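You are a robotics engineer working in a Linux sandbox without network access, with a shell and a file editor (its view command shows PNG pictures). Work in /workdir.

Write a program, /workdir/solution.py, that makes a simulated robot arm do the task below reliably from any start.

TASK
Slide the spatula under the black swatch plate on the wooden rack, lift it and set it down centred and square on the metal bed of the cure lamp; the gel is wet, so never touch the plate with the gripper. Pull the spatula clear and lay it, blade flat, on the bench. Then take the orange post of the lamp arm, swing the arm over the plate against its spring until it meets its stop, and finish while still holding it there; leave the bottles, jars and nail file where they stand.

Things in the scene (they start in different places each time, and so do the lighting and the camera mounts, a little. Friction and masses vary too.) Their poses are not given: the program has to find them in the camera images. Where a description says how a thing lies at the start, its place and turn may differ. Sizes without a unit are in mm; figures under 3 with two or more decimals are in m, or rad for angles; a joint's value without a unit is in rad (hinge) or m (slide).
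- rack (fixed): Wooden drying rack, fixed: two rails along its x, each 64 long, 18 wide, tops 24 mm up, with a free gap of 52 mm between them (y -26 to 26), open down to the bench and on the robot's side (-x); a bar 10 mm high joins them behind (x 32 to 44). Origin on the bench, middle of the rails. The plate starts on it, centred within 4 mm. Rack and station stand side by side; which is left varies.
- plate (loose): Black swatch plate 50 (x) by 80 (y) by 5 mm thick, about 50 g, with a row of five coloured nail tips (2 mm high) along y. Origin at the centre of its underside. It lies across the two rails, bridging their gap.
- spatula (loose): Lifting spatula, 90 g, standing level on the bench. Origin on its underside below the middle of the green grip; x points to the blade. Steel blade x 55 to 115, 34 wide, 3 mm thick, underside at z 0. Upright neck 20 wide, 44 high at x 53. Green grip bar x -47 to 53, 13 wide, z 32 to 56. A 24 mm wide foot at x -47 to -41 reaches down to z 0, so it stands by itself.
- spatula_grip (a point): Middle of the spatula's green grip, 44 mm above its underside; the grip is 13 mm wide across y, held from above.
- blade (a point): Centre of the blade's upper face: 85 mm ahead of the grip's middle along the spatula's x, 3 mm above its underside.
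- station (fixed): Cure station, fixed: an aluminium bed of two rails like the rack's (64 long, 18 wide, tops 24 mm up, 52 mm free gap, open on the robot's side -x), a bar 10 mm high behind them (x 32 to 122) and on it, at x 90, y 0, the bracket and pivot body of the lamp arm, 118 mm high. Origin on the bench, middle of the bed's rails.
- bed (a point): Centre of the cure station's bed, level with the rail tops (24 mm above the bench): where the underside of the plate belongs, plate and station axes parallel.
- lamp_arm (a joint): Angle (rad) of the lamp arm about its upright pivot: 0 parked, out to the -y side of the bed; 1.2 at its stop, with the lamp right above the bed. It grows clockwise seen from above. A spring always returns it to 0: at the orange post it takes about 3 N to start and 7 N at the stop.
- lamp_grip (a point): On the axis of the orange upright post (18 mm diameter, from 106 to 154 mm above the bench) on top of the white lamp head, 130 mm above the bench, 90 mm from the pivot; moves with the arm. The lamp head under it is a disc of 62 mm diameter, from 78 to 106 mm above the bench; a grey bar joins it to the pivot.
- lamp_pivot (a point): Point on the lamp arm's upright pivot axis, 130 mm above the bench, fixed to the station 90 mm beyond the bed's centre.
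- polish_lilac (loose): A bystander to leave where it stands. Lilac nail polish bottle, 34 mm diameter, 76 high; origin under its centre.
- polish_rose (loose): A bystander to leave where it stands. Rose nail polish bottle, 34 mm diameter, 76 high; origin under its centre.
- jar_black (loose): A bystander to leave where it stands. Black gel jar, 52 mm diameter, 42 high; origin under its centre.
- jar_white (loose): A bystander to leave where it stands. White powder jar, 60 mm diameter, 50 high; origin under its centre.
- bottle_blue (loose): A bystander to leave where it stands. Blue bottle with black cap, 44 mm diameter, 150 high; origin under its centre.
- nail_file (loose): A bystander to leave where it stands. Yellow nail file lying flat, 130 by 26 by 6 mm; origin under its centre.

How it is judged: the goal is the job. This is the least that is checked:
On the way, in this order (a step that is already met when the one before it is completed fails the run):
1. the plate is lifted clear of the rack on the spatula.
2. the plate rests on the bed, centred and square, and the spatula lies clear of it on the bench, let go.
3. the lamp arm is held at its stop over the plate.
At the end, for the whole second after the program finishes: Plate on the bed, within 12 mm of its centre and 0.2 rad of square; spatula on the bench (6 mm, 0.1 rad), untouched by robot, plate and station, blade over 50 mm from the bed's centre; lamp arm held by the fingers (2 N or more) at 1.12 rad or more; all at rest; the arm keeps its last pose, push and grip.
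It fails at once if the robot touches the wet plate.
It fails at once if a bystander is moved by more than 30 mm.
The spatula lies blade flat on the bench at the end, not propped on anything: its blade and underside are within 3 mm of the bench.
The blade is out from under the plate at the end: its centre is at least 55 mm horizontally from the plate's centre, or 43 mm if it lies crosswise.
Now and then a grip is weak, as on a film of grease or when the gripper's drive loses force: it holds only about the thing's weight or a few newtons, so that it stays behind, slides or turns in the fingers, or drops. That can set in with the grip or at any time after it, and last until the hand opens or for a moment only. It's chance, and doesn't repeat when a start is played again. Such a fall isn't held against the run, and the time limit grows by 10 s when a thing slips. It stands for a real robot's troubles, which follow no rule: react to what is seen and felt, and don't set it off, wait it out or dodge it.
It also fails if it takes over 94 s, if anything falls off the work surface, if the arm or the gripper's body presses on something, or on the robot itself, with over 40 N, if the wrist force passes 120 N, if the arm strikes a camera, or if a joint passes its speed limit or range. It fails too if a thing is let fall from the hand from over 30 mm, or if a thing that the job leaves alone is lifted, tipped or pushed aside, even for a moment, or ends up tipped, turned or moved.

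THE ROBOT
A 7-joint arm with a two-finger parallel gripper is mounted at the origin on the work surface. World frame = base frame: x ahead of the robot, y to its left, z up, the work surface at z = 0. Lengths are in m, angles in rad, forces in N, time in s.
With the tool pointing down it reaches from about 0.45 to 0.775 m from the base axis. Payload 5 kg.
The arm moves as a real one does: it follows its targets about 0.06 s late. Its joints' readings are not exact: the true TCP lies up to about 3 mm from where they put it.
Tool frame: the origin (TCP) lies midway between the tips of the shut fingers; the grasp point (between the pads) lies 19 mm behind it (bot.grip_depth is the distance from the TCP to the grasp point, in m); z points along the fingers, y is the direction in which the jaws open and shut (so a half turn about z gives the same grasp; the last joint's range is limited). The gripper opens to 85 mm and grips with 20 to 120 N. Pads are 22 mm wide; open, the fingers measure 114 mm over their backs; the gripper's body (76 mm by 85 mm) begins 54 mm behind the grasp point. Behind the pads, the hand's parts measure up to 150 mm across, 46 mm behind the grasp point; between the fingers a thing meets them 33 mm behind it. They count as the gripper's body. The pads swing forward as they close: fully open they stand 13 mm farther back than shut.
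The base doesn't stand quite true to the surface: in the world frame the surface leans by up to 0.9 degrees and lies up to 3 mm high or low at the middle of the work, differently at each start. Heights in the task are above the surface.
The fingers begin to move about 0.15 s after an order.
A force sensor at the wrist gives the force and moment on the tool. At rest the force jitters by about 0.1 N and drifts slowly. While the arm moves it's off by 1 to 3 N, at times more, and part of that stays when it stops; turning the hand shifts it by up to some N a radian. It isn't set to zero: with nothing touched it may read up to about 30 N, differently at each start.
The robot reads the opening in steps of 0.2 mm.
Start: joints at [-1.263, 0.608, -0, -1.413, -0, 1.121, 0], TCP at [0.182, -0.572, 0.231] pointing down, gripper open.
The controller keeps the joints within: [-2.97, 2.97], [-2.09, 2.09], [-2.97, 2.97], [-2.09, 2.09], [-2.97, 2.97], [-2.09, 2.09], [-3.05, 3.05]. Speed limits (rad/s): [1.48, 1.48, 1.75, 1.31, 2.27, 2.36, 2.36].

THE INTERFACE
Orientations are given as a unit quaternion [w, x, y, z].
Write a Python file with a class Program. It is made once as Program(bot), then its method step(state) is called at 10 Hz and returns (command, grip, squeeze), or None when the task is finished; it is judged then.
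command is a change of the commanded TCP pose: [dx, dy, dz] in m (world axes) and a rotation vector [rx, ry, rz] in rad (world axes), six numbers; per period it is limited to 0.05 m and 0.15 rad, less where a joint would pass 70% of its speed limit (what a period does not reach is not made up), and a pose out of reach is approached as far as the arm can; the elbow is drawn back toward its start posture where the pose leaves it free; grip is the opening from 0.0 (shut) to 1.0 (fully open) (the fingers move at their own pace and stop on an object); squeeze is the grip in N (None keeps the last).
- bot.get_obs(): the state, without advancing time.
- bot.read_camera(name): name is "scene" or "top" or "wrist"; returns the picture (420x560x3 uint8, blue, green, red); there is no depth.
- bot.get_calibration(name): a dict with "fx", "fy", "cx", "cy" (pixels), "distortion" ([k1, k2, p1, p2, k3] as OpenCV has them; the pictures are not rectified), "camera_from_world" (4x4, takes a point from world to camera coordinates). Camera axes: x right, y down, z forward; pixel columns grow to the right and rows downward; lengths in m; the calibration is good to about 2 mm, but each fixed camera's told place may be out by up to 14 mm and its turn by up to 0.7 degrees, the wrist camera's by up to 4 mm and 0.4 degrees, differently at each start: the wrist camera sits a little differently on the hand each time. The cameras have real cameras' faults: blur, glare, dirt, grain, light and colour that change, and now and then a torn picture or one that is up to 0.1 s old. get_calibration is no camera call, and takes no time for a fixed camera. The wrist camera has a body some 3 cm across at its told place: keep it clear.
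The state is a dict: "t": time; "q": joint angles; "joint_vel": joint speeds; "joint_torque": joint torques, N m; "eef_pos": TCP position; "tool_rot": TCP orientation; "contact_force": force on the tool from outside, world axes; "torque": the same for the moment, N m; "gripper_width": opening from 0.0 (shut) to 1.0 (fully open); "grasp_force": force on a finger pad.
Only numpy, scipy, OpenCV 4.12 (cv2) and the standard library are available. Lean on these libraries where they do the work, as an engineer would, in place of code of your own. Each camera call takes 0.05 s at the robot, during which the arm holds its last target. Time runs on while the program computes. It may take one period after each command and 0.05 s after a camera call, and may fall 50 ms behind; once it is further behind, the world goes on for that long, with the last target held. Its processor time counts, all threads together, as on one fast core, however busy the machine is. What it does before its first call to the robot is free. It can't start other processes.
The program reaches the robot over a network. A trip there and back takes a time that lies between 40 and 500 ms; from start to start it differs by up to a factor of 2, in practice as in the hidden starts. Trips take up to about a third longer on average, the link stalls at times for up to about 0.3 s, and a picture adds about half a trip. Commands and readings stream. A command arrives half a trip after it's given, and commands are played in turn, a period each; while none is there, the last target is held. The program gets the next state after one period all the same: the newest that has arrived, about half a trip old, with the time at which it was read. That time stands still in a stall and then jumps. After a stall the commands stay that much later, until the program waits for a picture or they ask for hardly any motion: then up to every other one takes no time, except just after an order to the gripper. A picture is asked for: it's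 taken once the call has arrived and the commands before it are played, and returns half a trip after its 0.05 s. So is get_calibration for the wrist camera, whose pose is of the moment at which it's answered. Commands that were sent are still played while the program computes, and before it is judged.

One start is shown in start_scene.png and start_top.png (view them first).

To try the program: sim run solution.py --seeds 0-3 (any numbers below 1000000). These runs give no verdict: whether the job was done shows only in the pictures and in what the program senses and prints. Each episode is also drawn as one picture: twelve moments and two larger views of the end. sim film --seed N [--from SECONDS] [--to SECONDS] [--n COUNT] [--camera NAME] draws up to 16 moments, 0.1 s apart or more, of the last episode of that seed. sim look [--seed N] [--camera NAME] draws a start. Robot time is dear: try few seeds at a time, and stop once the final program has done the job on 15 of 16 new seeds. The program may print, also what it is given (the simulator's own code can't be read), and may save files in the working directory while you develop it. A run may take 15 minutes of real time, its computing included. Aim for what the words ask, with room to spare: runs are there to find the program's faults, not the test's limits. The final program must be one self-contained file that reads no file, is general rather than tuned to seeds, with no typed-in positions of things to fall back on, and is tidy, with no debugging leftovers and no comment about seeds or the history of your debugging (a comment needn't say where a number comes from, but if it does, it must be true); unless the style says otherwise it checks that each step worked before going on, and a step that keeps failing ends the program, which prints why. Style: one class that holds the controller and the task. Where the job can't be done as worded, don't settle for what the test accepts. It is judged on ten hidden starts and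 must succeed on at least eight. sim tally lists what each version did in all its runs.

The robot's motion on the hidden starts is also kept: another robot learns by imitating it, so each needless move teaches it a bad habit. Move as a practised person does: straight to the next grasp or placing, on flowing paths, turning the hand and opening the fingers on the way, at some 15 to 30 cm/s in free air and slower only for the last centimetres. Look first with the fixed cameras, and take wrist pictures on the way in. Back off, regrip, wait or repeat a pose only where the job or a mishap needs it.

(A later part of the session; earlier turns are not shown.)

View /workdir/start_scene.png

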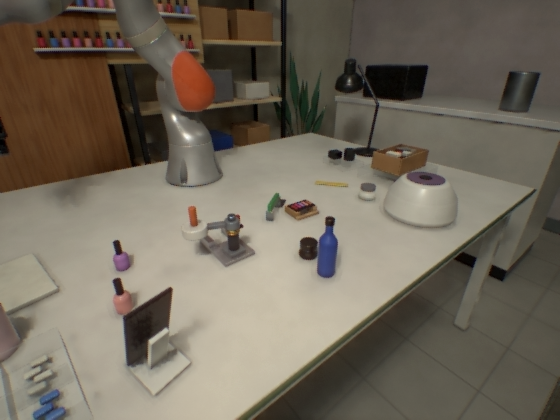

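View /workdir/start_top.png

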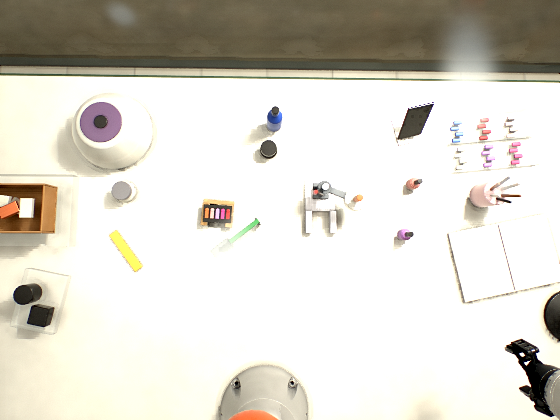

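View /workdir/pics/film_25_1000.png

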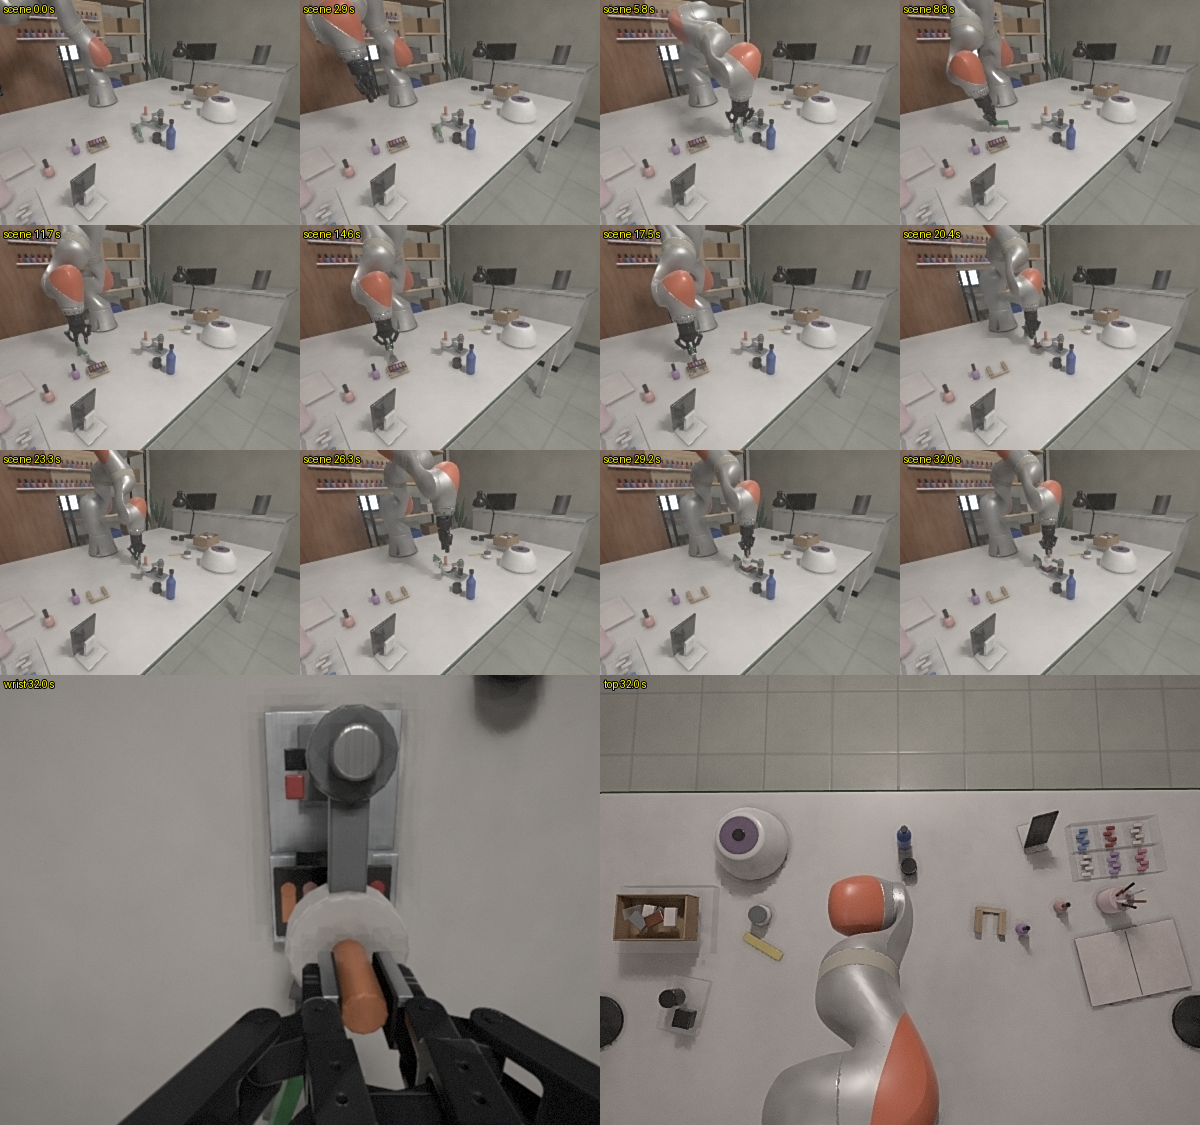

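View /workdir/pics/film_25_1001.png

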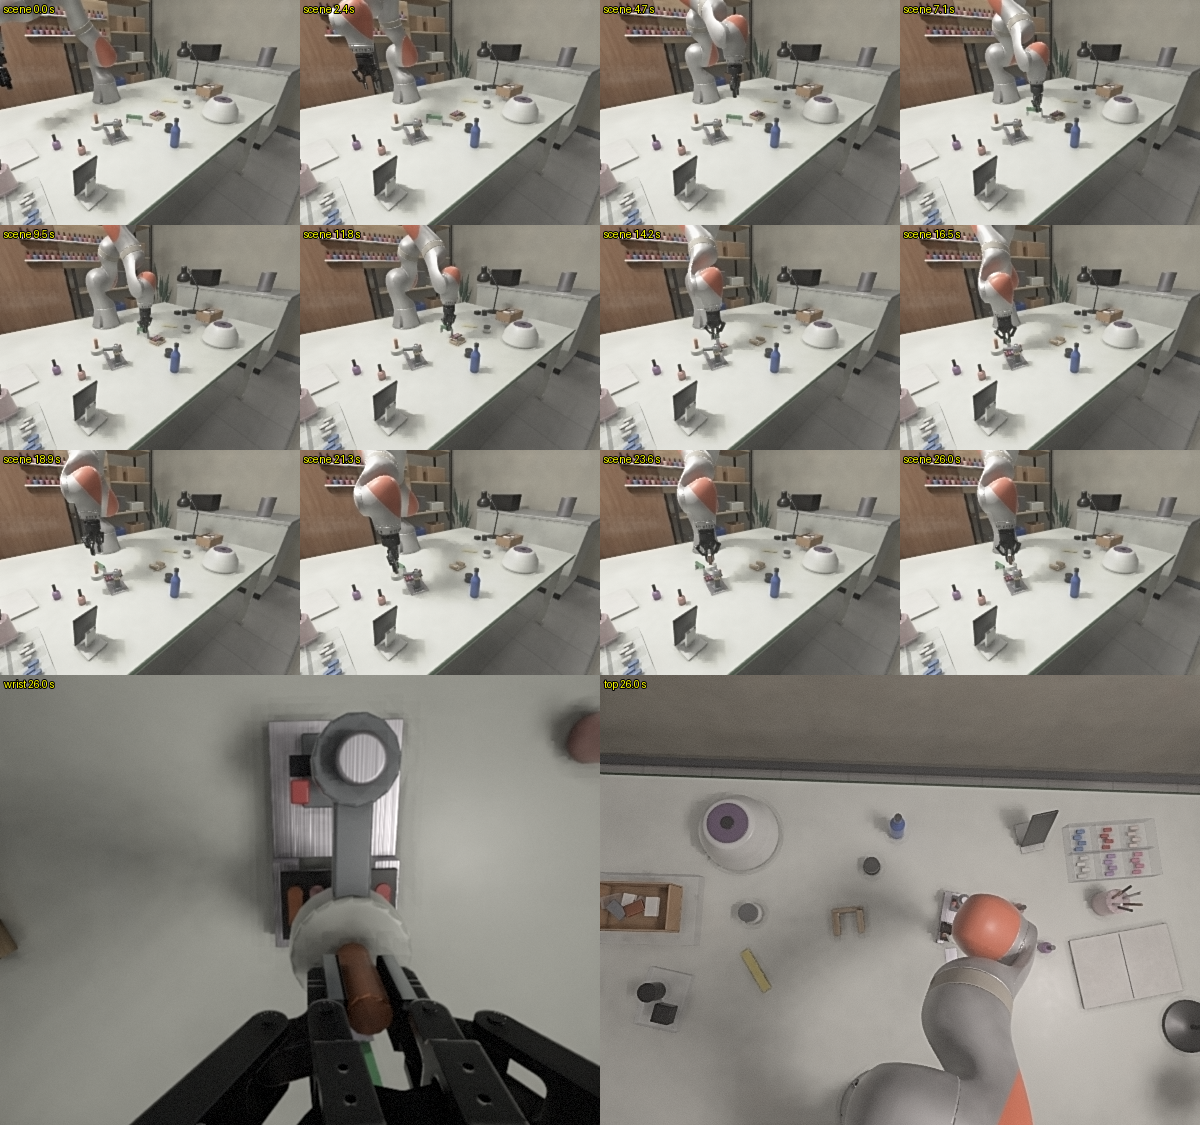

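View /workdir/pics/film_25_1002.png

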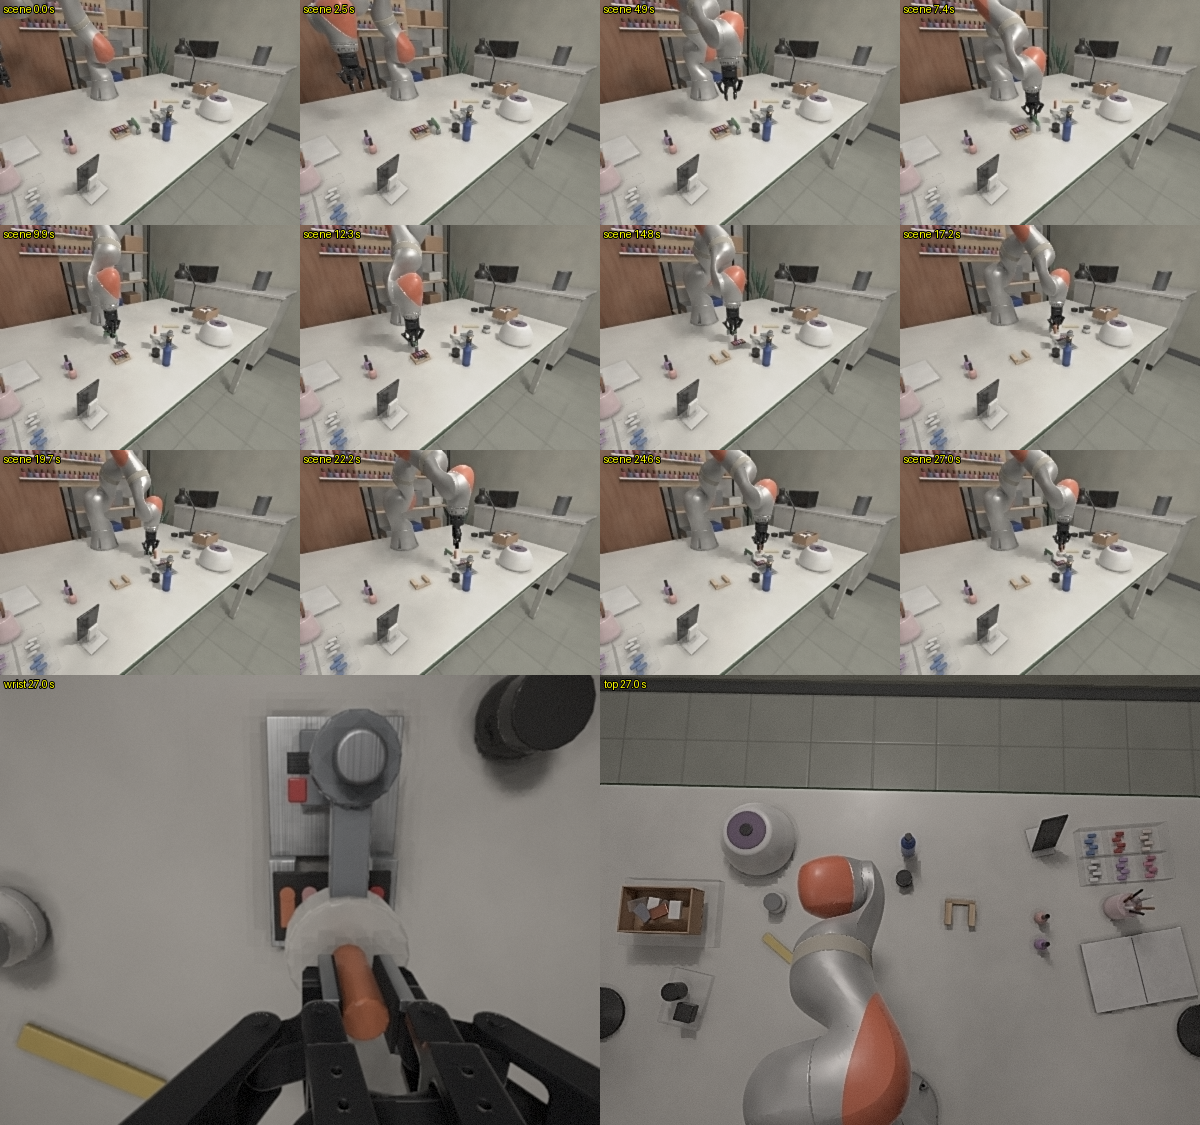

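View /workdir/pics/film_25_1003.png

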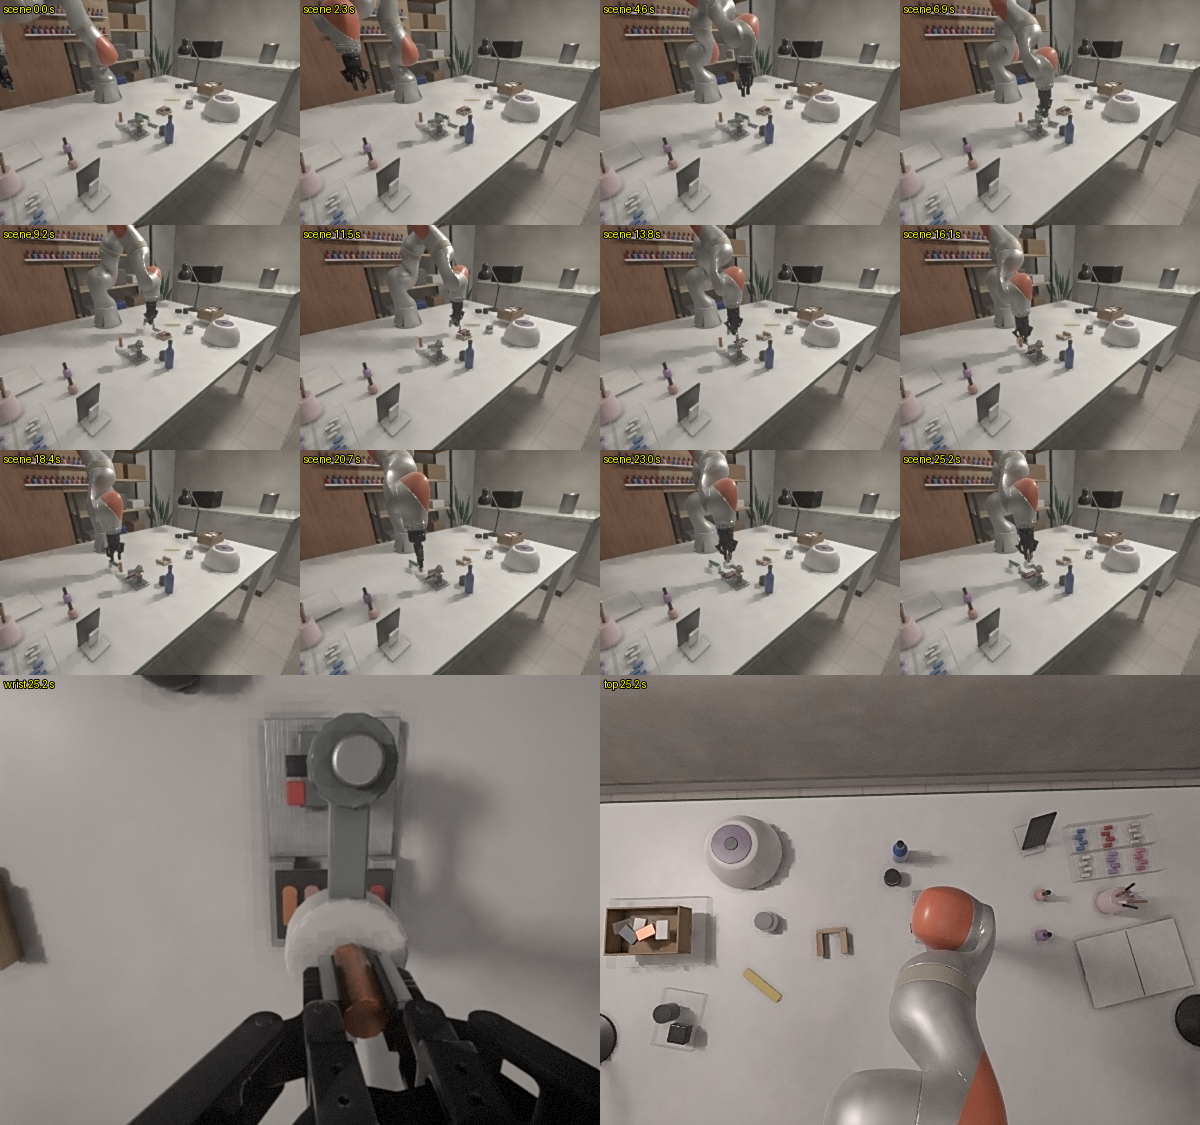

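```bash
cd /workdir; sim film --seed 1000 --from 7 --to 19 --n 16 --camera wrist; sim tally | tail -12
```

```text
picture: /workdir/pics/part_1_1000.png
version 6, dev/traced.py: 1 runs, on seeds 6; peak wrist force 4 N, highest fall 9 mm, largest shift of a thing to be left alone 0 mm
version 7, dev/traced.py: 1 runs, on seeds 7; peak wrist force 5 N, highest fall 13 mm, largest shift of a thing to be left alone 0 mm
version 8, dev/traced.py: 1 runs, on seeds 5; peak wrist force 7 N, highest fall 26 mm, largest shift of a thing to be left alone 0 mm
version 9, dev/traced.py: 1 runs, on seeds 6; peak wrist force 4 N, highest fall 34 mm, largest shift of a thing to be left alone 0 mm
version 10, dev/traced.py: 1 runs, on seeds 7; peak wrist force 6 N, highest fall 15 mm, largest shift of a thing to be left alone 0 mm
version 11, dev/traced.py: 1 runs, on seeds 6; peak wrist force 121 N, highest fall 7 mm, largest shift of a thing to be left alone 0 mm
version 12, dev/traced.py: 1 runs, on seeds 7; peak wrist force 14 N, highest fall 14 mm, largest shift of a thing to be left alone 0 mm
version 13, dev/traced.py: 1 runs, on seeds 8; peak wrist force 13 N, highest fall 0 mm, largest shift of a thing to be left alone 0 mm
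version 14, dev/traced.py: 1 runs, on seeds 9; peak wrist force 68 N, highest fall 6 mm, largest shift of a thing to be left alone 0 mm
version 15, dev/traced.py: 1 runs, on seeds 10; peak wrist force 25 N, highest fall 0 mm, largest shift of a thing to be left alone 0 mm
version 16, dev/traced.py: 1 runs, on seeds 6; peak wrist force 84 N, highest fall 5 mm, largest shift of a thing to be left alone 0 mm
version 17, solution.py as it stands: 4 runs, on seeds 1000-1003; peak wrist force 17 N, highest fall 1 mm, largest shift of a thing to be left alone 0 mm
```

View /workdir/pics/part_1_1000.png

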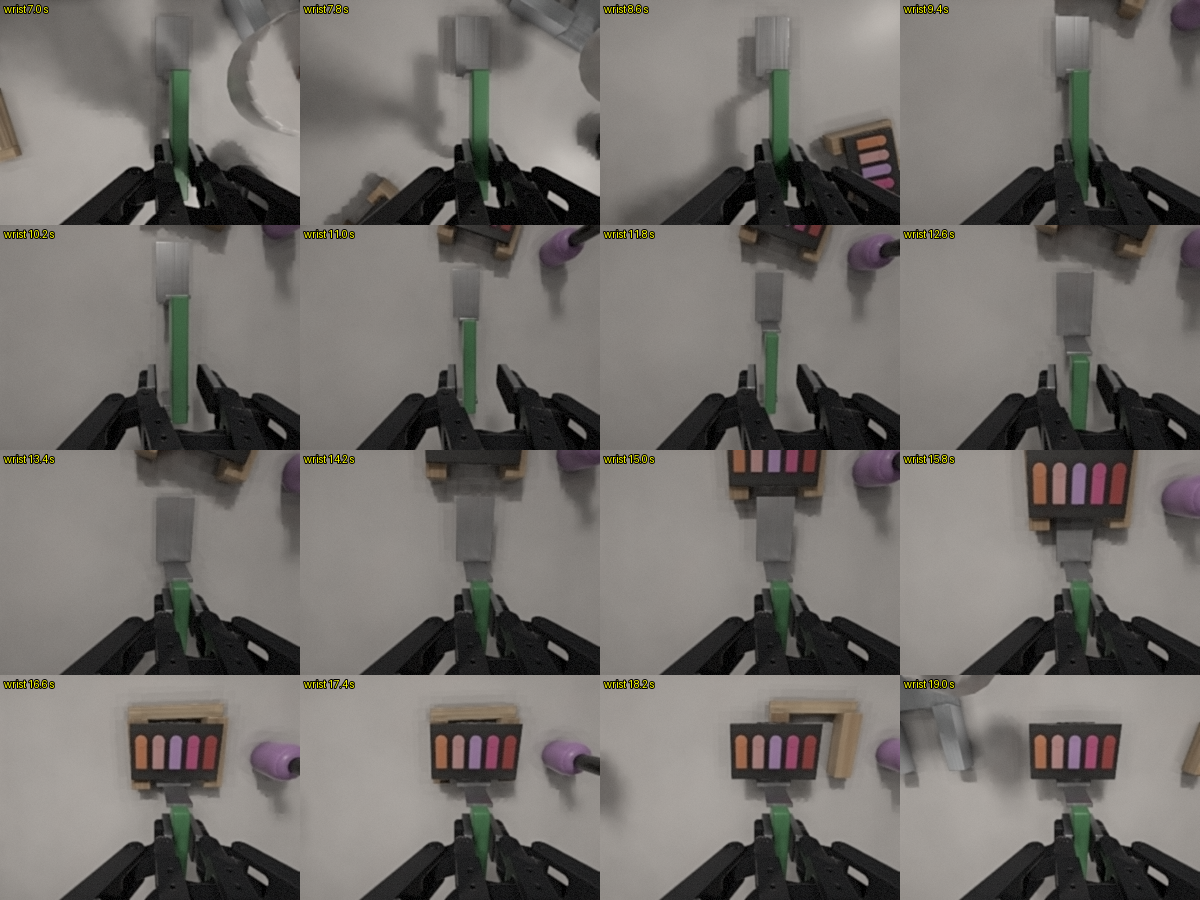

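```bash
cd /workdir; cat dev/dry.py; python3 - <<'E'
import pickle,numpy as np
rows=pickle.load(open('dev/layouts.pkl','rb'))
print(rows[0][2].keys())
E
```

```bash
cd /workdir; sim run solution.py --seeds 1004-1007 | tee -a dev/final.txt
```

```text
"""Kinematic dry run on the measured layouts with perfect perception: checks paths, reach, clearance."""
import sys,pickle,time; sys.path.insert(0,'.')
from solution import *
import glob
np.set_printoptions(precision=3,suppress=True,linewidth=200)
sh,_=pickle.load(open(sorted(glob.glob('dev/data/probe*'))[0],'rb'))
class Bot: grip_depth=.0187
class Dry(Program):
    def survey(s):
        s.put('bench',None,frame(.6),FIXED);s.key=np.array([.182,-.572,.231,0,0,-1.263]);s.zero=np.zeros(3);s.put('hand',None,frames(s.key),FIXED)
        s.put('wrist','hand',frame(.0788,.0226,.143),FIXED)
        for n in SHAPES:
            if n in s.Q: k=key_of(s.Q[n]);s.put(n,'bench',frame(k[0]-.6,k[1],.024*(n=='plate'),yaw=k[5]),FIXED)
    def look(s):
        s.put('hand',None,frames(s.key),FIXED);s.looks+=1
        for _ in range(4): yield from s.tick(s.key)
    def settle(s):
        for _ in range(4): yield from s.tick(s.key)
    def in_view(s,*a): return False
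    def track(s,*a): return True
    def track_fixtures(s,v): pass
    def orient_spatula(s,v): return False
    def hand(s): return frames(s.key)
    def force(s):
        f=np.zeros(3)
        if s.held=='spatula' and (frames(s.key)@s.local['spatula'])[2,3]<-.0005: f[2]=5
        if s.held=='post': f=-frames(s.key)[:3,1]*(7+5*(LAMP_STOP-(s.key[5]-key_of(s.pose('station'))[5])>1.19))
        return f
allk={};rows=pickle.load(open('dev/layouts.pkl','rb'));sel=[int(a) for a in sys.argv[1:]]
for sd,out,Q in rows:
    if sel and sd not in sel or 'spatula' not in Q: continue
    p=Dry(Bot());p.Q=Q;p.looks=0;t=0;w=1;worst={};cpu=0;st=0;keys=[];lift=0;r=0
    import io,contextlib;f=io.StringIO()
    with contextlib.redirect_stdout(f):
      while r is not None:
        lamp=p.key is not None and p.key[2]>.1
        w=max(p.opening,.018 if lamp and p.held!='spatula' else .013)/.085
        c=time.process_time();r=p.step(dict(t=t,gripper_width=w,grasp_force=40*(p.opening==0),joint_vel=np.zeros(7)));t+=.1;cpu=max(cpu,time.process_time()-c)
        T=frames(p.key)[None];keys.append(p.key);st=max(st,strain(T)[0])
        if p.held=='spatula': lift=max(lift,(T[0]@p.local['spatula'])[2,3])
        if p.held!='post' and not(lamp and p.opening==0):
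          for n,c in p.clearances(T,p.body(w*.085)).items():
            if p.parent['plate']=='spatula' and p.key[2]<.058: continue
            if n in('spatula','plate') : c=p.clearances(T,p.body(w*.085,False))[n]
            if n!='spatula' and c[0]<worst.get(n,(1,))[0]: worst[n]=(c[0],t)
    keys=np.array(keys);allk[sd]=(keys,Q);q=posture(frames(keys))[0]
    n=min(worst,key=lambda n:worst[n][0])
    print(sd,'t %.1f looks %d len %.2f lift %.0f strain %.1f q7 %.2f cpu %.2f clear %s %.1f@%.1f'%(t,p.looks,np.linalg.norm(np.diff(keys[:,:3],axis=0),axis=1).sum(),lift*1000,st*1000,np.abs(np.unwrap(q[:,6])).max(),cpu,n,worst[n][0]*1000,worst[n][1]),(key_of(p.pose('spatula','station'))[[0,1,5]]),f.getvalue().strip().replace('Done: the plate is on the bed and the lamp is held at its stop.','ok'))

ims=[]
for sd,(k,Q) in list(allk.items())[:20]:
    im=np.full((440,480,3),255,np.uint8);px=lambda P:np.c_[240-P[:,1]*750,420-(P[:,0]-.26)*750].astype(np.int32)
    for n in Q:
        if n in SHAPES:
            for u in px(apply(Q[n],SHAPES[n].points)): cv2.circle(im,tuple(u.tolist()),0,(0,150,0) if n=='spatula' else (120,120,120))
    U=px(k)
    for a,b,z in zip(U,U[1:],k[:,2]): cv2.line(im,tuple(a.tolist()),tuple(b.tolist()),(255,0,0) if z>.1 else (0,160,255) if z>.07 else (0,0,255),1,cv2.LINE_AA)
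    cv2.putText(im,str(sd),(5,25),0,.8,(0,0,0),2);ims.append(im)
while len(ims)%4: ims.append(ims[0]*0)
cv2.imwrite('dev/m.png',np.vstack([np.hstack(ims[r:r+4]) for r in range(0,len(ims),4)]))
dict_keys(['rack', 'plate', 'spatula', 'station', 'jar', 'bottle', 'lilac', 'rose', 'file'])
```

```text
seed 1004: ran (25.84 s, 0.73 s of it while the program computed)
  peaks (forces smoothed over 0.04 s; joint_speed as a share of its limit): {'wrist_N': 9.82, 'joint_speed': 0.59}
  printed:
    Done: the plate lies 1.3 mm and 0.005 rad off the bed's centre, and the lamp is held at its stop with 9 N.
seed 1005: ran (29.55 s, 0.9 s of it while the program computed)
  peaks (forces smoothed over 0.04 s; joint_speed as a share of its limit): {'wrist_N': 16.27, 'joint_speed': 0.59}
  printed:
    15.7 s: the spatula has slipped in the fingers
    Done: the plate lies 0.5 mm and 0.004 rad off the bed's centre, and the lamp is held at its stop with 16 N.
seed 1006: ran (24.98 s, 0.72 s of it while the program computed)
  peaks (forces smoothed over 0.04 s; joint_speed as a share of its limit): {'wrist_N': 16.9, 'joint_speed': 0.54}
  printed:
    Done: the plate lies 1.6 mm and 0.003 rad off the bed's centre, and the lamp is held at its stop with 17 N.
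seed 1007: ran (29.72 s, 0.71 s of it while the program computed)
  peaks (forces smoothed over 0.04 s; joint_speed as a share of its limit): {'wrist_N': 18.72, 'joint_speed': 0.54}
  printed:
    Done: the plate lies 1.6 mm and 0.002 rad off the bed's centre, and the lamp is held at its stop with 17 N.
seed 1004 drawn, picture: /workdir/pics/film_29_1004.png
seed 1005 drawn, picture: /workdir/pics/film_29_1005.png
seed 1006 drawn, picture: /workdir/pics/film_29_1006.png
seed 1007 drawn, picture: /workdir/pics/film_29_1007.png
4 run
```

```bash
cd /workdir; sim film --seed 1005 --from 10 --to 25 --n 16 --camera wrist; sim film --seed 1007 --from 4 --to 19 --n 16 --camera wrist
cat > dev/ends.py <<'E'
import sys,glob,cv2,numpy as np
ims=[]
for s in sys.argv[1:]:
    im=cv2.imread(sorted(glob.glob(f'pics/film_*_{s}.png'))[-1]);o=np.vstack([im[450:675],im[675:]]);cv2.putText(o,s,(10,290),0,1.2,(0,0,255),3);ims.append(cv2.resize(o,None,fx=.8,fy=.8,interpolation=cv2.INTER_AREA))
cv2.imwrite('dev/m.png',np.vstack([np.hstack(ims[i:i+2]) for i in range(0,len(ims),2)]))
E
python3 dev/ends.py 1004 1005 1006 1007
cat > dev/dry2.py <<'E'
src=open('dev/dry.py').read().split('allk={}')[0];exec(src)
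B=build([disc(0,0,17,0,76)]);rows=pickle.load(open('dev/layouts.pkl','rb'));res=[]
import io,contextlib
for sd,out,Q in rows:
    if 'spatula' not in Q: continue
    p=Dry(Bot());p.Q=Q;p.looks=0;t=0;r=0;best=(1,);f=io.StringIO()
    with contextlib.redirect_stdout(f):
      while r is not None:
        lamp=p.key is not None and p.key[2]>.1
        w=max(p.opening,.018 if lamp and p.held!='spatula' else .013)/.085
        r=p.step(dict(t=t,gripper_width=w,grasp_force=40*(p.opening==0),joint_vel=np.zeros(7)));t+=.1
        pts=apply(frames(p.key),p.body(w*.085))
        for n in ('lilac','rose'):
            if n in Q and Q[n][1,3]<-.2:
                d=np.maximum(np.hypot(*(pts[:,:2]-Q[n][:2,3]).T)-.017,pts[:,2]-.076).min();best=min(best,(round(d*1000,1)/1000,sd,n,round(t,1),Q[n][:2,3].round(3).tolist()))
    res.append(best)
    if 'Done' not in f.getvalue(): print(sd,f.getvalue())
for r in sorted(res)[:12]: print(r)
E
OMP_NUM_THREADS=1 python3 dev/dry2.py
```

View /workdir/dev/m.png

```text
picture: /workdir/pics/part_2_1005.png
picture: /workdir/pics/part_3_1007.png
Traceback (most recent call last):
  File "/workdir/dev/dry2.py", line 11, in <module>
    r=p.step(dict(t=t,gripper_width=w,grasp_force=40*(p.opening==0),joint_vel=np.zeros(7)));t+=.1
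  File "/workdir/solution.py", line 300, in step
    return next(self.task, None)
  File "/workdir/solution.py", line 308, in run
    yield from self.retry(self.move_plate, self.recover_spatula, 5)
  File "/workdir/solution.py", line 319, in retry
    yield from job()
  File "/workdir/solution.py", line 358, in move_plate
    yield from self.scoop()
  File "/workdir/solution.py", line 432, in scoop
    yield from self.check("spatula", "plate", support)
  File "/workdir/solution.py", line 590, in check
    self.notice_sag(view)
    ~~~~~~~~~~~~~~~^^^^^^
  File "/workdir/solution.py", line 1009, in notice_sag
    firm, sagged = (self.scan(view, "spatula", pose @ frame(z=z), covariance(doubt)) for z in (0, -18 * MM))
    ^^^^^^^^^^^^
  File "/workdir/solution.py", line 1009, in <genexpr>
    firm, sagged = (self.scan(view, "spatula", pose @ frame(z=z), covariance(doubt)) for z in (0, -18 * MM))
                    ~~~~~~~~~^^^^^^^^^^^^^^^^^^^^^^^^^^^^^^^^^^^^^^^^^^^^^^^^^^^^^^^
  File "/workdir/solution.py", line 938, in scan
    edges = self.edges(view, name, pose)
  File "/workdir/solution.py", line 919, in edges
    camera = self.pose(view.camera, other)
                       ^^^^^^^^^^^
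AttributeError: 'NoneType' object has no attribute 'camera'
```

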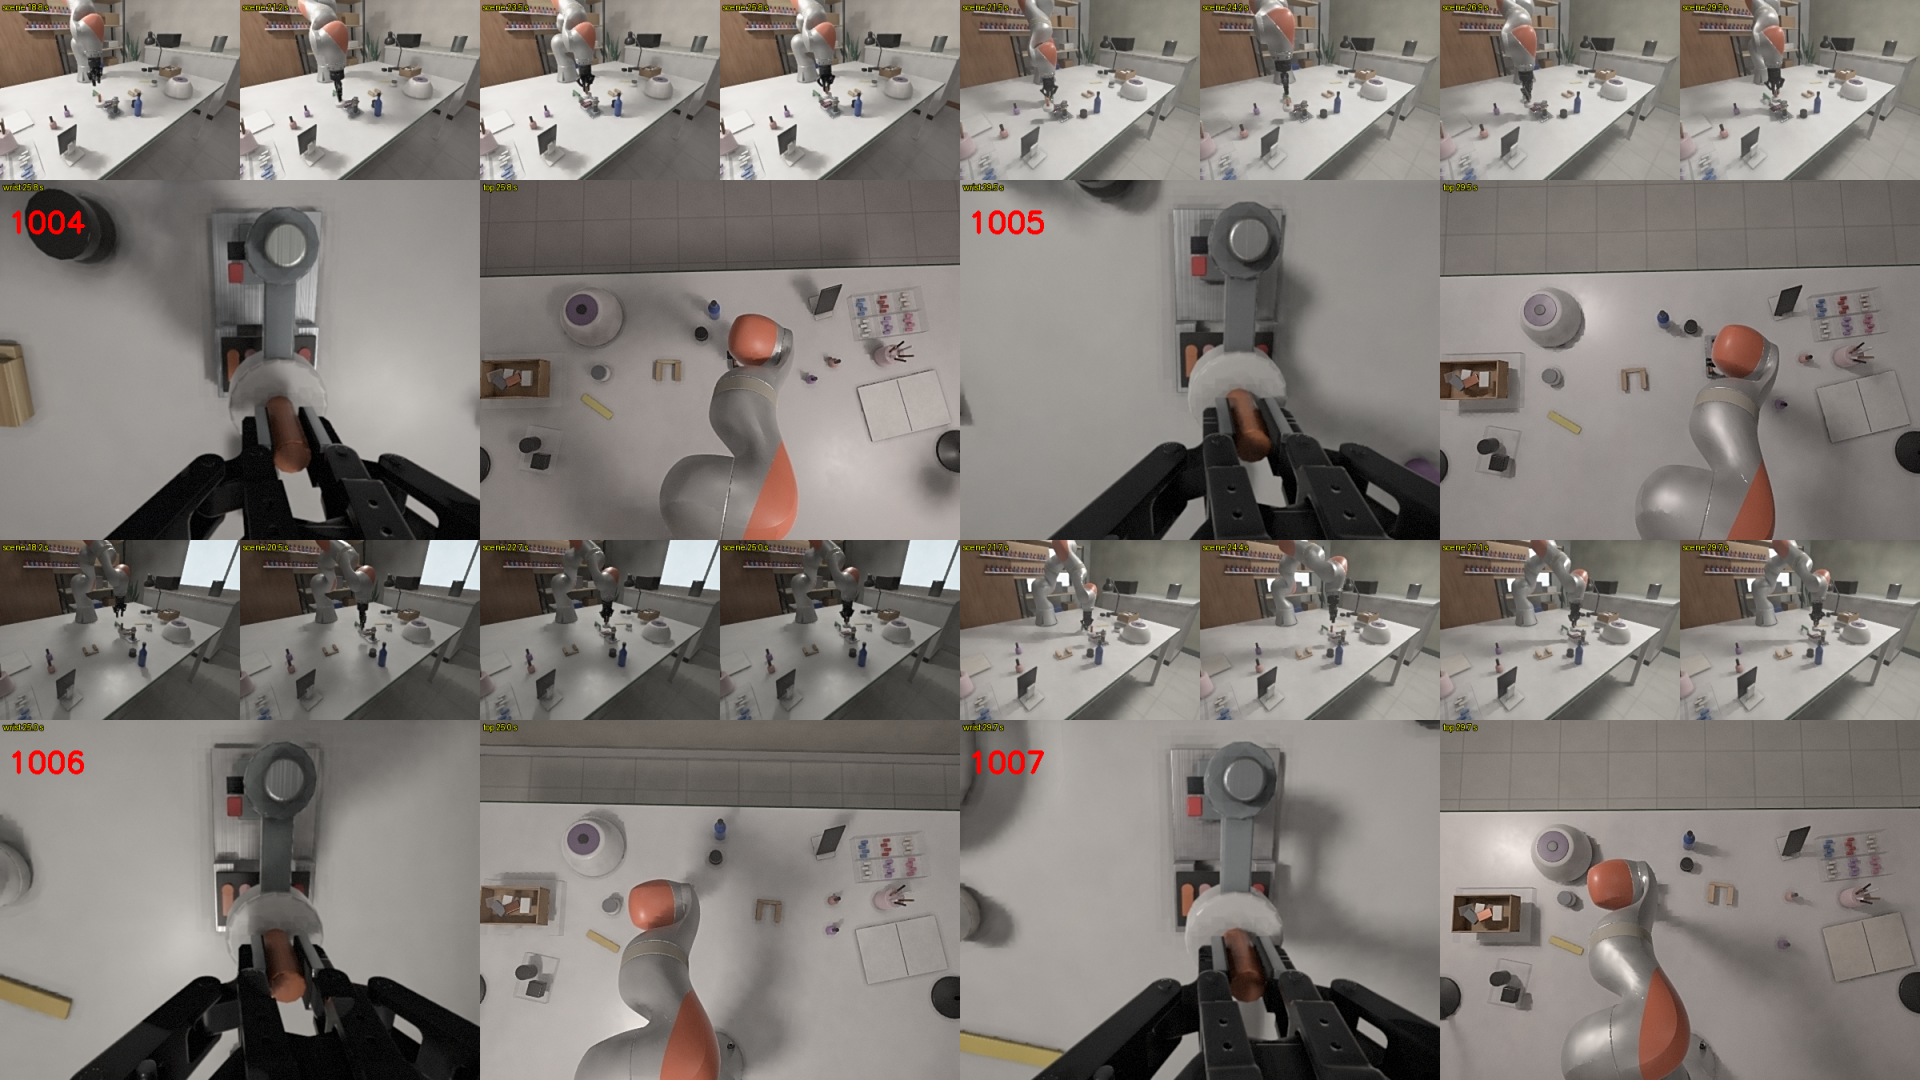

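```bash
cd /workdir; sed -i 's/    def track_fixtures(s,v): pass/&\n    def notice_sag(s,v): pass/' dev/dry.py; OMP_NUM_THREADS=1 python3 dev/dry2.py
```

View /workdir/pics/part_2_1005.png

View /workdir/pics/part_3_1007.png

```text
(np.float64(0.024300000000000002), 135, 'lilac', 13.3, [0.484, -0.394])
(np.float64(0.0246), 93, 'lilac', 7.5, [0.437, -0.362])
(np.float64(0.0291), 108, 'lilac', 13.3, [0.474, -0.415])
(np.float64(0.0359), 153, 'lilac', 14.8, [0.47, -0.361])
(np.float64(0.0571), 31, 'lilac', 7.1, [0.472, -0.417])
(np.float64(0.0597), 73, 'lilac', 6.6, [0.469, -0.45])
(np.float64(0.0676), 68, 'lilac', 17.0, [0.475, -0.429])
(np.float64(0.0711), 11, 'lilac', 18.6, [0.456, -0.415])
(np.float64(0.0746), 59, 'lilac', 8.3, [0.484, -0.42])
(np.float64(0.0751), 143, 'lilac', 18.8, [0.477, -0.466])
(np.float64(0.0765), 103, 'lilac', 7.3, [0.486, -0.43])
(np.float64(0.0793), 2, 'lilac', 13.2, [0.452, -0.383])
```

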